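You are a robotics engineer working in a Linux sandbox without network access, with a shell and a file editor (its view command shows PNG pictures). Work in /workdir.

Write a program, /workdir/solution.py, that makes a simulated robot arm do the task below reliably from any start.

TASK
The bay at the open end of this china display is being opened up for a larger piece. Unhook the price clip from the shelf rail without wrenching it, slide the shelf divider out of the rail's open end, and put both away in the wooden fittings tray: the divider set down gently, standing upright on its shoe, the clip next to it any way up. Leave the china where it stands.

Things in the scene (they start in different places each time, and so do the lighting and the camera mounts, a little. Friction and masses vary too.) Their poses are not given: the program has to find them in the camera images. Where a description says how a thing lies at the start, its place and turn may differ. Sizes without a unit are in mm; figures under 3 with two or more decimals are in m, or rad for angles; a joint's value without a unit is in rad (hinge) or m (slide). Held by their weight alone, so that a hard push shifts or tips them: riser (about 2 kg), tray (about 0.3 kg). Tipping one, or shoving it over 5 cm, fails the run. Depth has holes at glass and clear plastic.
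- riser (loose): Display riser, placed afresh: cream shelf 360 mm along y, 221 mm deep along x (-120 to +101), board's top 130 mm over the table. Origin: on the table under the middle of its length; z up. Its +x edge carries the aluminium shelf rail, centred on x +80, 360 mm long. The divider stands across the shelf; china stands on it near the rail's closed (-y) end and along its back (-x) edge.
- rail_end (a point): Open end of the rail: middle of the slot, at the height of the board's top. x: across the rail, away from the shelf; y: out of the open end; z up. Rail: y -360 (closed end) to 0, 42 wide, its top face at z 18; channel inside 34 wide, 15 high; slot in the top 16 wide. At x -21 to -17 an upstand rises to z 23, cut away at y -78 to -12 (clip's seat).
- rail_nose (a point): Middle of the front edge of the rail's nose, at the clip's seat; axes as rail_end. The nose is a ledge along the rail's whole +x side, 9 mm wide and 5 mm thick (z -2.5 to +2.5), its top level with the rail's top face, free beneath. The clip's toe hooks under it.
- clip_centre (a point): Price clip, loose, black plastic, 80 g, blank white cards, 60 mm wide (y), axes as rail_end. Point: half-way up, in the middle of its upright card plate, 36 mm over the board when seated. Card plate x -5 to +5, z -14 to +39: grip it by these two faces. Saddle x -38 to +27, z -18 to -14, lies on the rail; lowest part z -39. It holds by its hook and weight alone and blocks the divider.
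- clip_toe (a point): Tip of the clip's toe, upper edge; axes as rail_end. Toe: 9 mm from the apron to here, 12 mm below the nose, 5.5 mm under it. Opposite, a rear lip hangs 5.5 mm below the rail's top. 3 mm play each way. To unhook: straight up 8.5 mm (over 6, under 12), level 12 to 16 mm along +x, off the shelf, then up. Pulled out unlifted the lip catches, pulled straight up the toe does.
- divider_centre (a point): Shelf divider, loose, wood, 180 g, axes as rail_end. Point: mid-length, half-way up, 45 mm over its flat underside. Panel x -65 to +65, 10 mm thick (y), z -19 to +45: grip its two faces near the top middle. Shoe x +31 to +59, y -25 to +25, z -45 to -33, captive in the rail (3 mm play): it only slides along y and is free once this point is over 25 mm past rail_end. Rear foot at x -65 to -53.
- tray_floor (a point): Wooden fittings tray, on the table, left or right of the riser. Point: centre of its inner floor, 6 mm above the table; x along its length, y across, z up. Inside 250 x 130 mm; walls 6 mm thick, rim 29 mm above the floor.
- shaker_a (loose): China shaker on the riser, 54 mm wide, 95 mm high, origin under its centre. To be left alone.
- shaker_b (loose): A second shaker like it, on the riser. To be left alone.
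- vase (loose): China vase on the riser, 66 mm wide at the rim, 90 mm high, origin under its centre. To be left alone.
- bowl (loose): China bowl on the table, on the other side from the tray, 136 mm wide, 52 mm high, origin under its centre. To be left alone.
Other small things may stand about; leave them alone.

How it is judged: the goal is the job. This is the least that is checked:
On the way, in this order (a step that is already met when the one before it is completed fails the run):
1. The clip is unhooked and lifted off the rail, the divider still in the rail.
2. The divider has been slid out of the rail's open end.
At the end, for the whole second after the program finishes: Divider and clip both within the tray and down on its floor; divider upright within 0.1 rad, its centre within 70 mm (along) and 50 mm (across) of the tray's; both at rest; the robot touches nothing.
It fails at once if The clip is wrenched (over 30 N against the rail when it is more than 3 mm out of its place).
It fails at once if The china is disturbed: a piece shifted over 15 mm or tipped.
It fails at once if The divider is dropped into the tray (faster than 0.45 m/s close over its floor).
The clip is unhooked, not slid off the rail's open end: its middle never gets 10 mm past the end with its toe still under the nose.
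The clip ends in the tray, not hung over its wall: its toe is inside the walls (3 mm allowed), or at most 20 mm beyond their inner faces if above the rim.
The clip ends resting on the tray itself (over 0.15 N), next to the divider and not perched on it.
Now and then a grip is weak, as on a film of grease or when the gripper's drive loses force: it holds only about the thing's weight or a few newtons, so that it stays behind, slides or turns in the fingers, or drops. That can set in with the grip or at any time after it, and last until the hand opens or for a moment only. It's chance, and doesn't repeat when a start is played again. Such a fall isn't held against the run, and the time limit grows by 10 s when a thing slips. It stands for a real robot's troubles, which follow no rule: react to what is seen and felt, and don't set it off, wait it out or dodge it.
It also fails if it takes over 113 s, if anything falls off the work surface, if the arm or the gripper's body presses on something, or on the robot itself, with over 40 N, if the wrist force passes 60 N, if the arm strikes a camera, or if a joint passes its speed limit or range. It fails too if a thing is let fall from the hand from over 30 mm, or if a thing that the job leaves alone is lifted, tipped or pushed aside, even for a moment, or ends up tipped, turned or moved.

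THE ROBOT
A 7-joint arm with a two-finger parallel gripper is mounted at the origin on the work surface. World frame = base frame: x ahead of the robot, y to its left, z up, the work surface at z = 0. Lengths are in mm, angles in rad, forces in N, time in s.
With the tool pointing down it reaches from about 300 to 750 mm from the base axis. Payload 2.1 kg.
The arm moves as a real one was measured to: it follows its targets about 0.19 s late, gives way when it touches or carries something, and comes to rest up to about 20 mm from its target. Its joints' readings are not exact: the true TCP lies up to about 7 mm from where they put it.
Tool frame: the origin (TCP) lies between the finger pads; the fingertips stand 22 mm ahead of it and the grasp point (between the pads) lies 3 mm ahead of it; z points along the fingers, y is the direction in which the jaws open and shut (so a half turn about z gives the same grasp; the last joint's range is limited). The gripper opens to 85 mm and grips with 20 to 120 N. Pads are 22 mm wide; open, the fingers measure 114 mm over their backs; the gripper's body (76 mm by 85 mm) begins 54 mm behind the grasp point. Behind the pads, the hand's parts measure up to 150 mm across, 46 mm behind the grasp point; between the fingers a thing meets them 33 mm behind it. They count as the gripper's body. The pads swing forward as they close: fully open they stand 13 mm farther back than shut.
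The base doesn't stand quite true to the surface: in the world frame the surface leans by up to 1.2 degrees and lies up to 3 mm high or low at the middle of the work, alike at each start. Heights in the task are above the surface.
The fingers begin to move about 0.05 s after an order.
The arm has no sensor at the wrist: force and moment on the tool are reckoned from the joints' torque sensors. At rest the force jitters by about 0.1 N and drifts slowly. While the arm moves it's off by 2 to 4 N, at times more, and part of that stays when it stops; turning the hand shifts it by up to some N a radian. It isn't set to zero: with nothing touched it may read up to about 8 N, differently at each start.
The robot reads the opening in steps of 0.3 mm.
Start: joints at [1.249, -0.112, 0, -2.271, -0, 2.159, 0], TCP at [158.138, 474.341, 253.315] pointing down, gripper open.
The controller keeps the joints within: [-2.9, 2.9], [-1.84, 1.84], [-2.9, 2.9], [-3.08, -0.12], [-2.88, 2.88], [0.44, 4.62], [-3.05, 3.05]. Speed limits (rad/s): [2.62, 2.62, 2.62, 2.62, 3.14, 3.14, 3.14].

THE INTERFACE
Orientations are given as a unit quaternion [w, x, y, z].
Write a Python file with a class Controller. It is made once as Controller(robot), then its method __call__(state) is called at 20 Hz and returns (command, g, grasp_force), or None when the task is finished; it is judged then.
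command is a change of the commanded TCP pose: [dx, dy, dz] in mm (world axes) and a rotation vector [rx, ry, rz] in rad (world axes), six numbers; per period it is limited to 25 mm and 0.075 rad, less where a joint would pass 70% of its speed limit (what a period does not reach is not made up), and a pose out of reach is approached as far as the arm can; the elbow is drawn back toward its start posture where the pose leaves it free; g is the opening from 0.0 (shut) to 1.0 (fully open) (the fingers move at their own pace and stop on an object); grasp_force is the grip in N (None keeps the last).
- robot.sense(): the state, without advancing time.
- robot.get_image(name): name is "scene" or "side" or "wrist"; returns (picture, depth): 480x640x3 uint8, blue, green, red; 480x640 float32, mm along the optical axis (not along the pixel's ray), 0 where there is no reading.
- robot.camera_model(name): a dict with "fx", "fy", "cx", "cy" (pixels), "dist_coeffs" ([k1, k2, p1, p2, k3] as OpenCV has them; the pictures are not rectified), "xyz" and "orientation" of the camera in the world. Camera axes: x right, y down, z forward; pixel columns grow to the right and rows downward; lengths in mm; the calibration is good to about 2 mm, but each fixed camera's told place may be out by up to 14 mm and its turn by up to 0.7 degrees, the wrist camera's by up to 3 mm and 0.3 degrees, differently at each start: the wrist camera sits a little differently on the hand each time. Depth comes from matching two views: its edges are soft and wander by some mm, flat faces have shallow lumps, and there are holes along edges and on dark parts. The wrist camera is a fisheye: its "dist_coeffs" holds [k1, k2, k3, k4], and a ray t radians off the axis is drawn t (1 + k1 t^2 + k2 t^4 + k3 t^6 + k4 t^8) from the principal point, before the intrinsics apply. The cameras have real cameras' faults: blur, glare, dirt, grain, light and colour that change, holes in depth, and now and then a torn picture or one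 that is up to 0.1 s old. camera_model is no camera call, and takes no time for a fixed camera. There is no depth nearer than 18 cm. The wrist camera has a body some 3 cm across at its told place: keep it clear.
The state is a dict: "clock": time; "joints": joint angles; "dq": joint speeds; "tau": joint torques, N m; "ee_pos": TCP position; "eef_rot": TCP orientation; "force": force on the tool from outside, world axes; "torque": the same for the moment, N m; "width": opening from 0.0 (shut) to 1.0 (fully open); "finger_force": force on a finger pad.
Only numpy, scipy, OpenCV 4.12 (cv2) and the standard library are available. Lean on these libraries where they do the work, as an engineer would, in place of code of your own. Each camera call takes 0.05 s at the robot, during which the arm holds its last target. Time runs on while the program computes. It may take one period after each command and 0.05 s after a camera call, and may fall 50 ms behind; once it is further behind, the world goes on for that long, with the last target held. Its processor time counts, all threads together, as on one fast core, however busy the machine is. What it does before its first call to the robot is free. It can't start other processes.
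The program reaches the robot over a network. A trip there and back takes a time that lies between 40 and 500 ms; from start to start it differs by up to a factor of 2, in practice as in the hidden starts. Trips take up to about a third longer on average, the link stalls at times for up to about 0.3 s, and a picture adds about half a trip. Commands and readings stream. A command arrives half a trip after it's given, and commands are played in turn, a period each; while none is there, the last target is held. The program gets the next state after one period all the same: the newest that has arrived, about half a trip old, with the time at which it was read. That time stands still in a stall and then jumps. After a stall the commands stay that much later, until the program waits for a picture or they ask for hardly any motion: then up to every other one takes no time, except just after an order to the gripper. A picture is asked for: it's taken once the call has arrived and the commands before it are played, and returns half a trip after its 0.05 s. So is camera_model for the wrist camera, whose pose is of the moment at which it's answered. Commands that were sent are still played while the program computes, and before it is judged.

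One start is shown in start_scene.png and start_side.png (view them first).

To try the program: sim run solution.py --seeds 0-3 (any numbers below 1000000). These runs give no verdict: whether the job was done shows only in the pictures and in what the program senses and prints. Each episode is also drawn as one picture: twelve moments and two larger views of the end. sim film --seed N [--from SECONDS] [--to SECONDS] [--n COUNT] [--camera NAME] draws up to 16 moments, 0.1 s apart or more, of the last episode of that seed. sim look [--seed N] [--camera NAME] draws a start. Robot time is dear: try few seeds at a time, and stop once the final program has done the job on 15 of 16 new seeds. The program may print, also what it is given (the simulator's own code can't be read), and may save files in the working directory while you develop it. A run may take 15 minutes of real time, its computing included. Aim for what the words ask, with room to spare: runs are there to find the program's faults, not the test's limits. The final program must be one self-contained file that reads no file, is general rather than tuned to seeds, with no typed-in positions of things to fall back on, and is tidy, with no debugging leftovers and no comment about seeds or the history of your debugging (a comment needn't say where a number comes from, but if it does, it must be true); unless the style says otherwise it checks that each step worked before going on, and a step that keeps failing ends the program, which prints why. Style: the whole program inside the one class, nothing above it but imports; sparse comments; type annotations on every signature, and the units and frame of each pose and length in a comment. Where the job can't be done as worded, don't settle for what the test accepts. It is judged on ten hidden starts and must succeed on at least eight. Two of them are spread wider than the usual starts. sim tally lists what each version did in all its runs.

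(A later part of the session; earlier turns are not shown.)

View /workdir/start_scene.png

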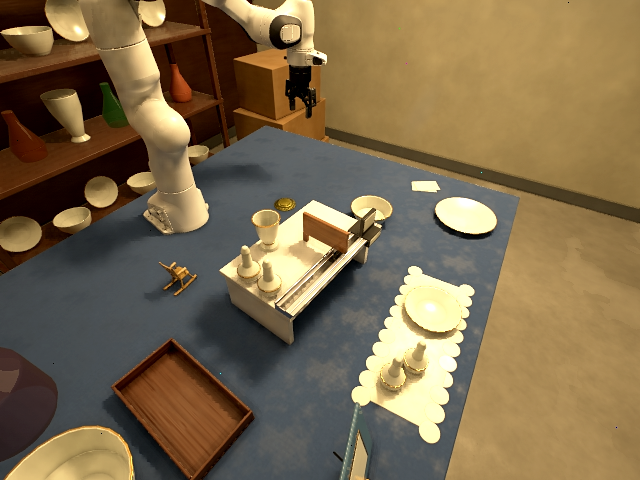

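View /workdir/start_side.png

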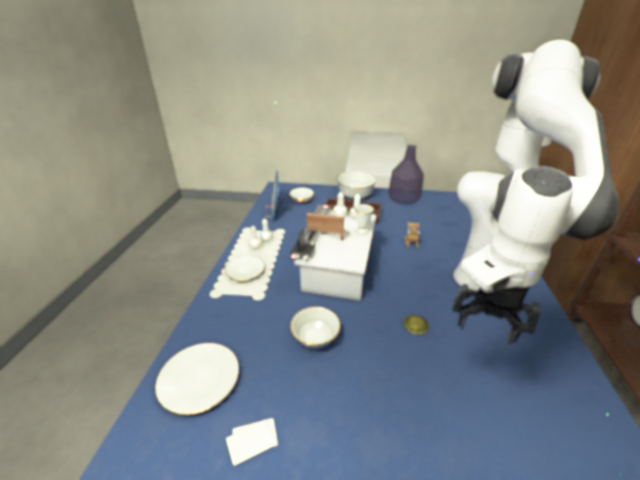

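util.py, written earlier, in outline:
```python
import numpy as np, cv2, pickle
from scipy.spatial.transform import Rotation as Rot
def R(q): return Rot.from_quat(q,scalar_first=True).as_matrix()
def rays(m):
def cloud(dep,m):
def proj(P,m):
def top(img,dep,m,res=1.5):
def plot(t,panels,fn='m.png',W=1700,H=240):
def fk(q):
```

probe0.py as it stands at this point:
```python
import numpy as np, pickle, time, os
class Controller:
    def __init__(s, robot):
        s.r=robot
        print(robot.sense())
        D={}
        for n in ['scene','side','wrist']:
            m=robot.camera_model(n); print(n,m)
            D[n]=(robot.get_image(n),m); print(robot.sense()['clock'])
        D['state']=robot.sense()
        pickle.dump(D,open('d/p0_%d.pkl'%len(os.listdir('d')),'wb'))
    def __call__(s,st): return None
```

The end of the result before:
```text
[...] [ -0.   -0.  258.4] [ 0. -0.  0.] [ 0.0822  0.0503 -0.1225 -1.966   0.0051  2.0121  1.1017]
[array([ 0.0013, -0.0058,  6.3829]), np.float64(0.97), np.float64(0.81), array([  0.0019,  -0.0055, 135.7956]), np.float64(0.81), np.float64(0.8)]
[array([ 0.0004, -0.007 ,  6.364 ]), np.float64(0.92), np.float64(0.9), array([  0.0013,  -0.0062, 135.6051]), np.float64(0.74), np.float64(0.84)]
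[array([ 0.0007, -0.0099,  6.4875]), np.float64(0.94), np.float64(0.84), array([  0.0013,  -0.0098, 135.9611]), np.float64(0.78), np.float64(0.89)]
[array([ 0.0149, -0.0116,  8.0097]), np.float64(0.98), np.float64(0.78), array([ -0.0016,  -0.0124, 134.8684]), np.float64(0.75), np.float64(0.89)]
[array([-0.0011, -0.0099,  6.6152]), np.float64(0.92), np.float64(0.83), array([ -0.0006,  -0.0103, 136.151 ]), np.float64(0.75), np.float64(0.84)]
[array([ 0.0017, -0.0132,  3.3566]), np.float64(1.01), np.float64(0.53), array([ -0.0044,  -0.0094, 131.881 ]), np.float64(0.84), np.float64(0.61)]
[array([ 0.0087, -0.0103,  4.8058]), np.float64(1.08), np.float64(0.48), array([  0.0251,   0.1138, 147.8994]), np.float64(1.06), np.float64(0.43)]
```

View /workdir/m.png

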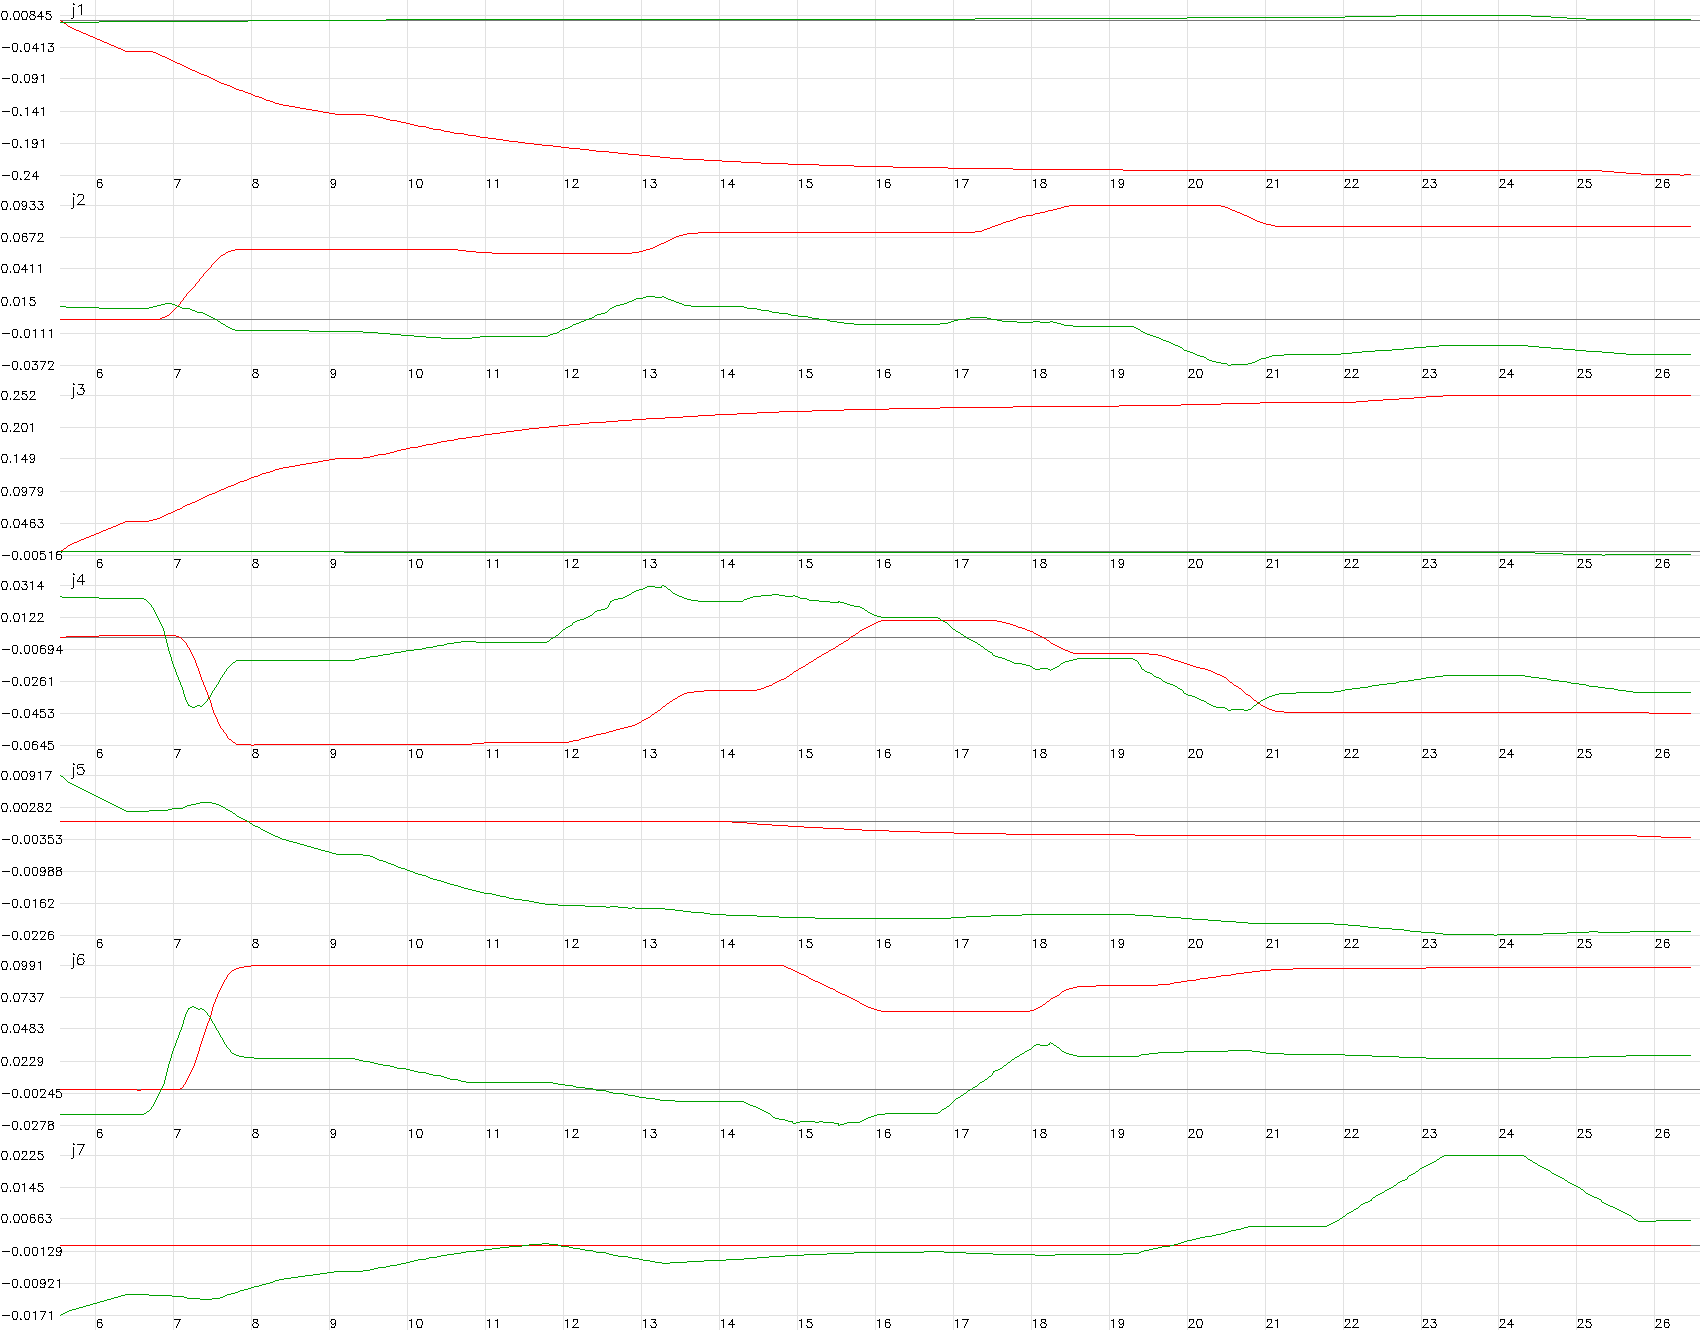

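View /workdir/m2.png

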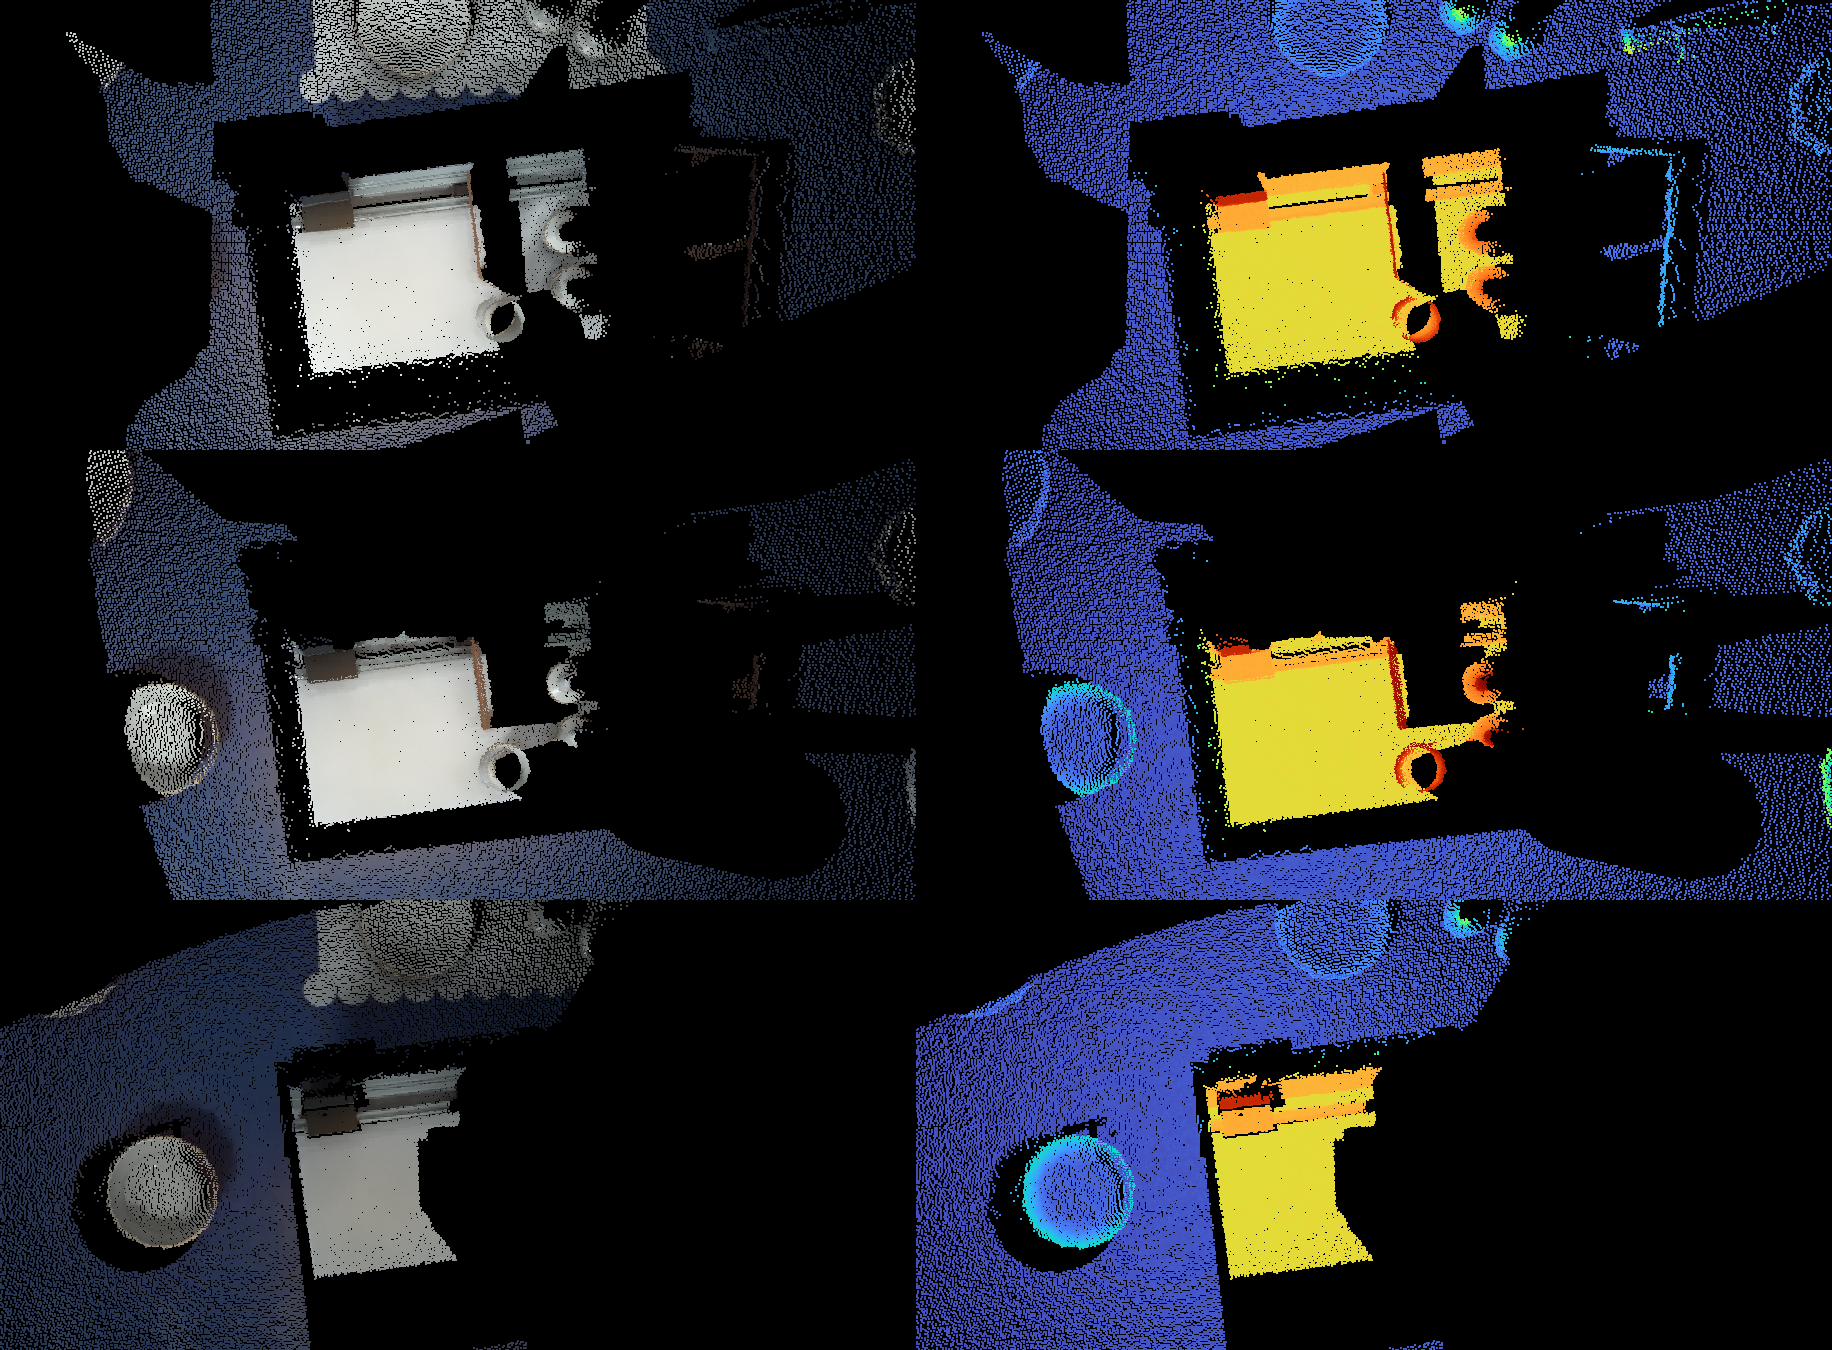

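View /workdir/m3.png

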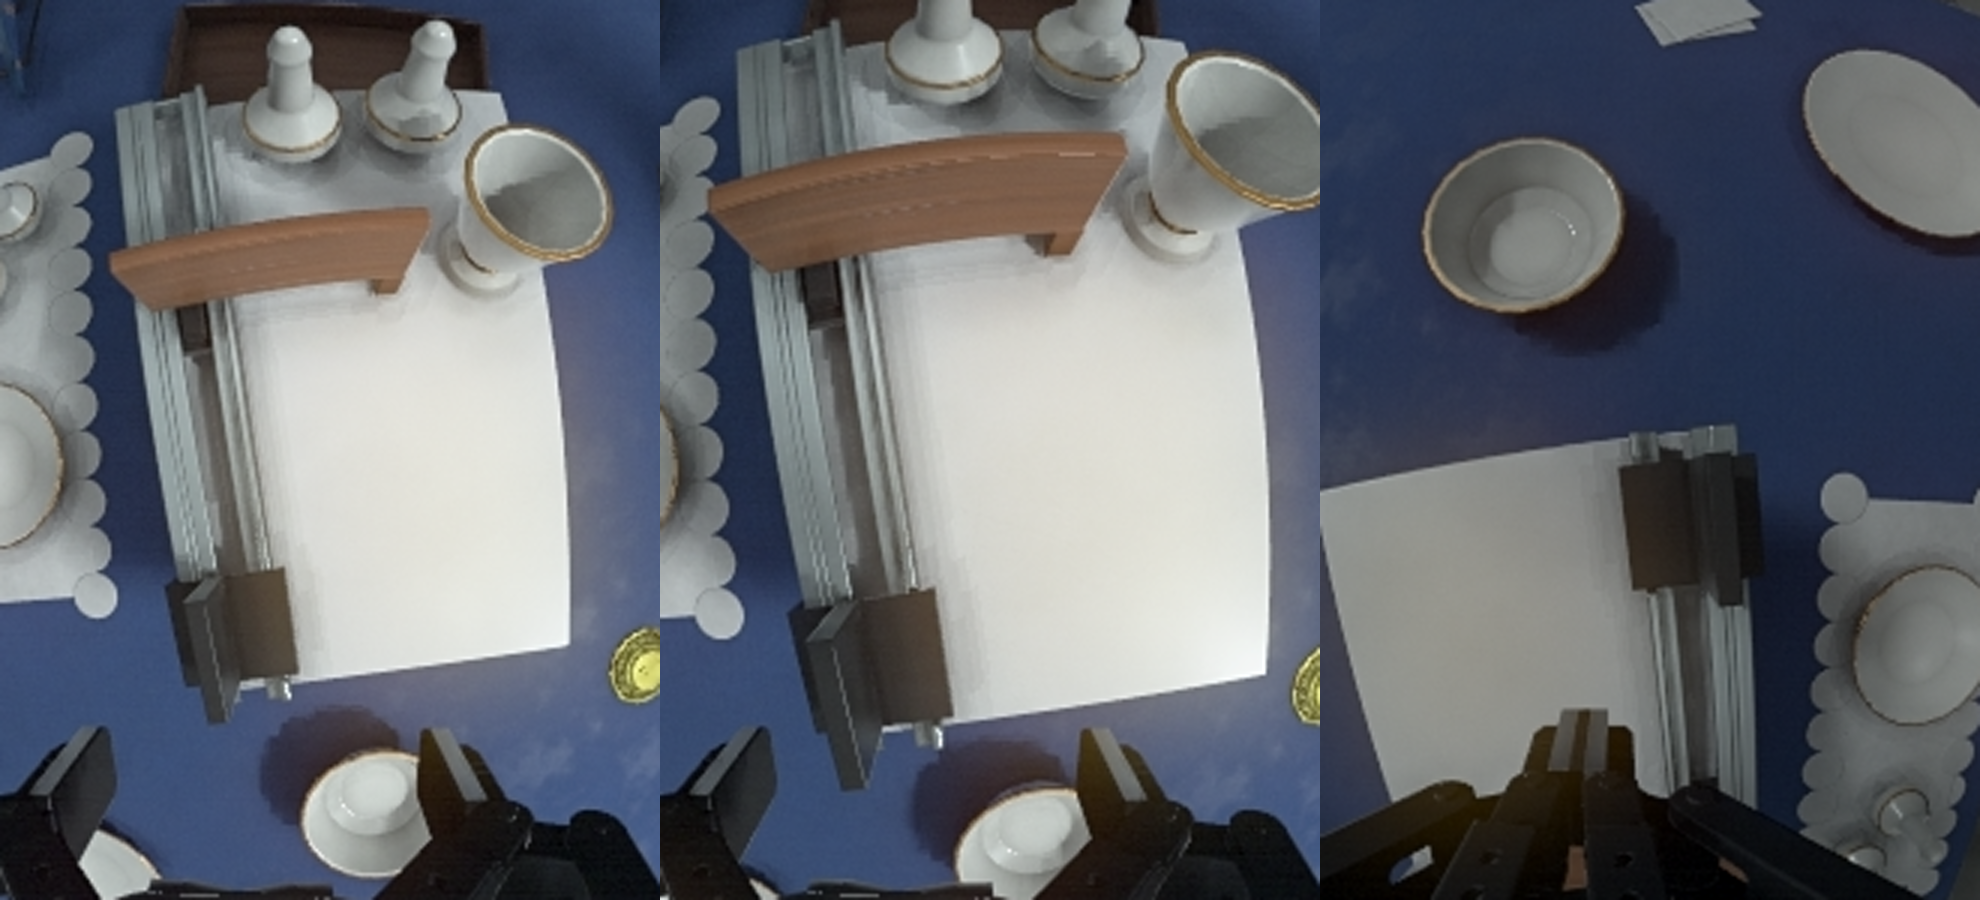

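```bash
cd /workdir; cat > a3.py <<'E'
from util import *
np.set_printoptions(precision=3,suppress=True,linewidth=150)
D=pickle.load(open('d/p1_1.pkl','rb'));L=D['log']
t=np.array([l[0]['clock'] for l in L]);q=np.array([l[0]['joints'] for l in L]);dq=np.array([l[0]['dq'] for l in L])
Kq=np.diag([40,30,50,25,35,25,10.]);
lag=6;Ts={}
for kx in (400,750):
  T=[]
  for i,l in enumerate(L):
    s=l[0];c=L[max(0,i-lag)];e=np.r_[(c[1]-s['ee_pos'])*1e-3,Rot.from_matrix(R(c[2])@R(s['eef_rot']).T).as_rotvec()]
    W=np.diag([1e-3]*3+[1]*3);J=W@jac(s['joints'],s['ee_pos']);E=np.linalg.pinv(J)@e
    fl=fk(s['joints'])[0]@[0,0,107,1];Jf=W@jac(s['joints'],fl[:3])
    T.append((Kq+Jf.T@np.diag([kx]*3+[15]*3)@Jf)@E)
  Ts[kx]=np.array(T)
k=(t>5.5)
plot(t[k],[('j%d'%(i+1),np.c_[np.clip(dq[k,i]*30,-1,1),np.clip(Ts[400][k,i],-3,3),np.clip(Ts[750][k,i],-3,3)]) for i in range(7)],H=230)
E
python3 a3.py
```

View /workdir/m.png

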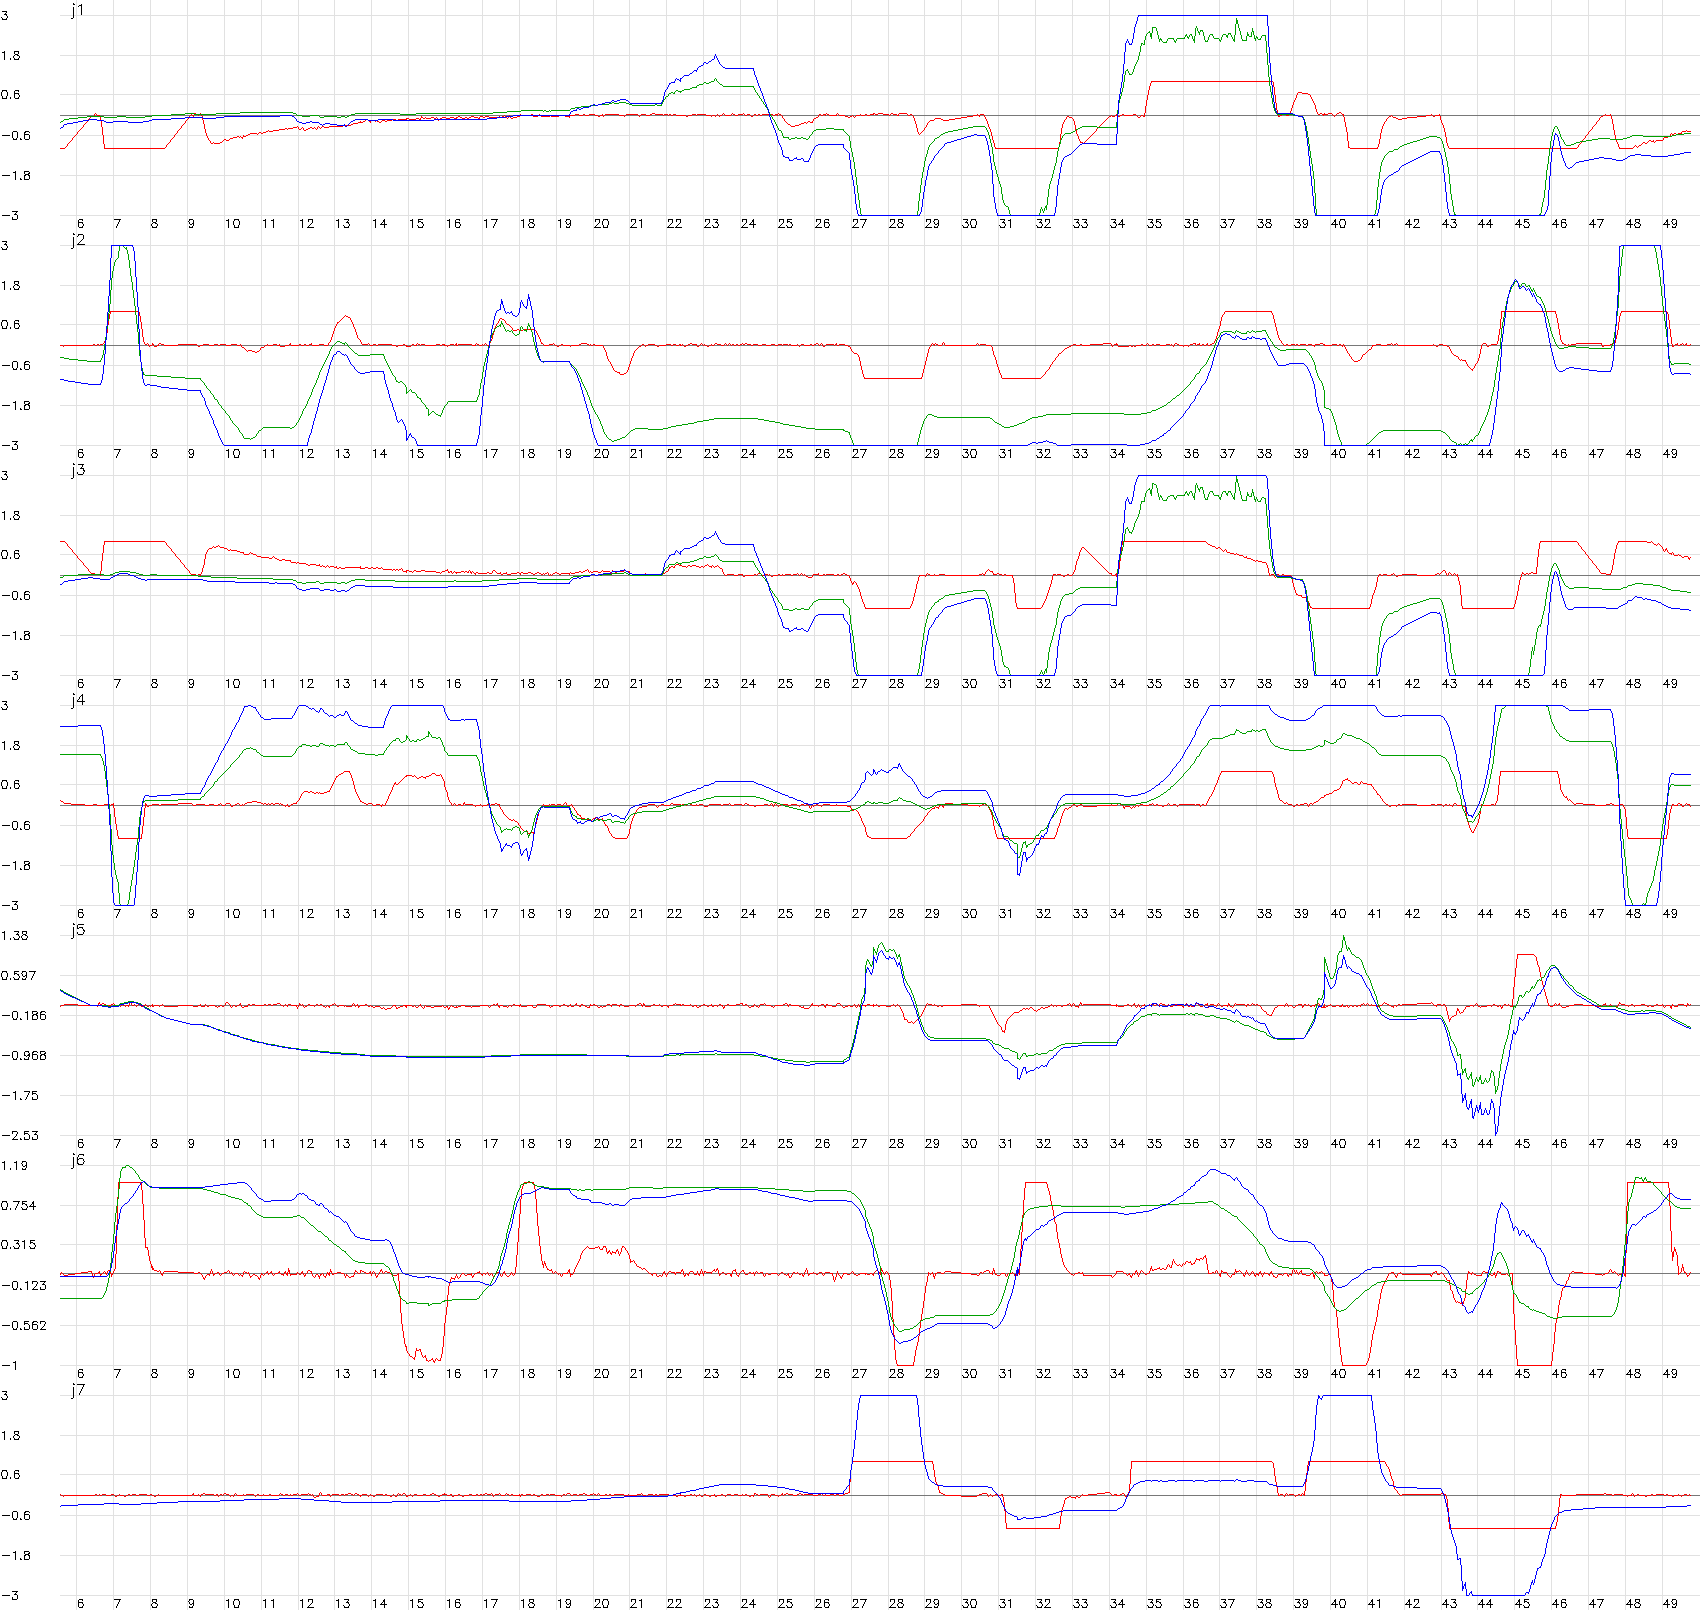

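```bash
cd /workdir; cat > probe0.py <<'E'
import numpy as np, pickle, time, os
class Controller:
    def __init__(s, robot):
        D={};c=[]
        for n in ['scene','side']:
            D[n]=(robot.get_image(n),robot.camera_model(n)); c.append(robot.sense()['clock'])
        D['state']=robot.sense();print(c,D['state']['ee_pos'])
        pickle.dump(D,open('d/c_%d.pkl'%time.time_ns(),'wb'))
    def __call__(s,st): return None
E
sim run probe0.py --seeds 2-13 | grep -v peaks; python3 -c "
from util import *
import glob
I=[]
for f in sorted(glob.glob('d/c_*')):
    D=pickle.load(open(f,'rb'))
    I.append(np.hstack([top(*D[n][0],D[n][1],3)[:,k] for n,k in [('scene',slice(0,732)),('side',slice(366,732))]]))
cv2.imwrite('m.png',np.vstack([np.hstack(I[i:i+2]) for i in range(0,12,2)]))
"
```

View /workdir/m.png

```text
seed 2: ran (1.86 s)
  printed:
    [0.25, 0.4917] [157.55160465 472.58166859 249.88074369]
seed 3: ran (2.07 s)
  printed:
    [0.2583, 0.6583] [157.55016963 472.58124568 249.8780797 ]
seed 4: ran (1.92 s)
  printed:
    [0.2417, 0.5333] [157.55333661 472.57973396 249.87731529]
seed 5: ran (2.09 s)
  printed:
    [0.4333, 0.7083] [157.55051208 472.58075475 249.87899035]
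seed 6: ran (2.08 s)
  printed:
    [0.2833, 0.6667] [157.55219534 472.58047773 249.88019625]
seed 7: ran (1.99 s)
  printed:
    [0.2333, 0.6] [157.54902108 472.58048968 249.87804099]
seed 8: ran (2.2 s)
  printed:
    [0.3333, 0.7917] [157.54870125 472.58091171 249.87924176]
seed 9: ran (1.98 s)
  printed:
    [0.2417, 0.5917] [157.55389387 472.58053503 249.88093767]
seed 10: ran (1.83 s)
  printed:
    [0.2, 0.4667] [157.55070912 472.5809108  249.87891951]
seed 11: ran (1.85 s)
  printed:
    [0.2167, 0.475] [157.5518897  472.57942978 249.87827671]
seed 12: ran (2.06 s)
  printed:
    [0.25, 0.6417] [157.54858177 472.58077938 249.876914  ]
seed 13: ran (2.02 s)
  printed:
    [0.2333, 0.6083] [157.55001889 472.58041874 249.87894158]
12 run
```

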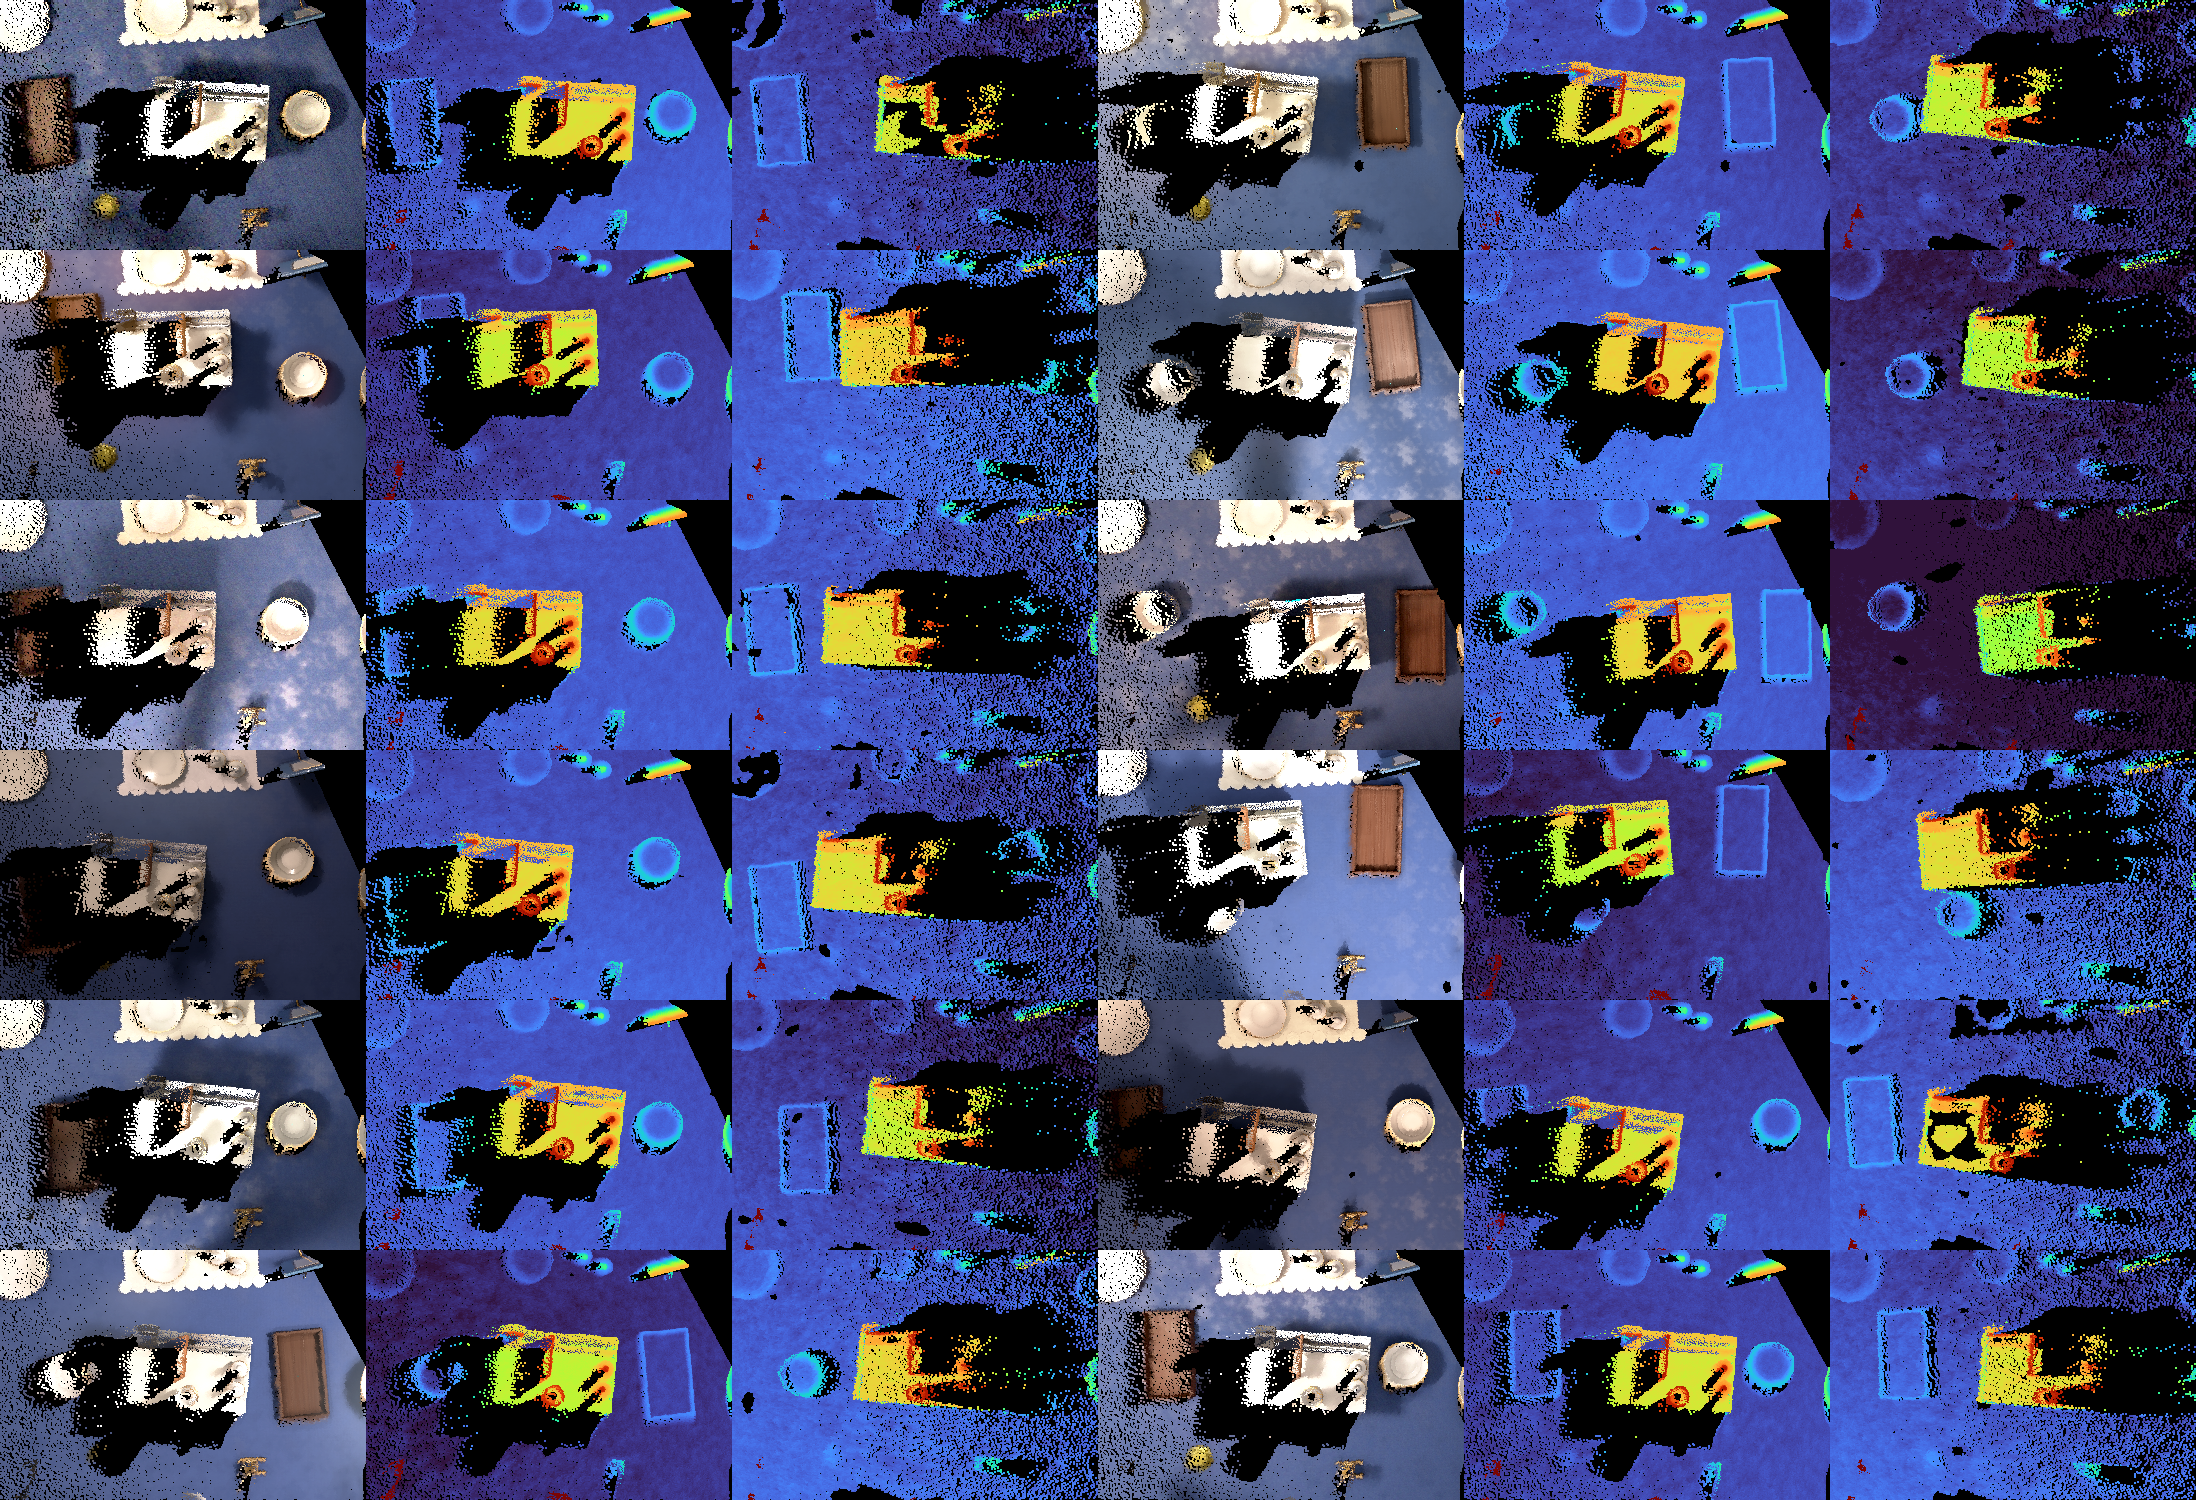

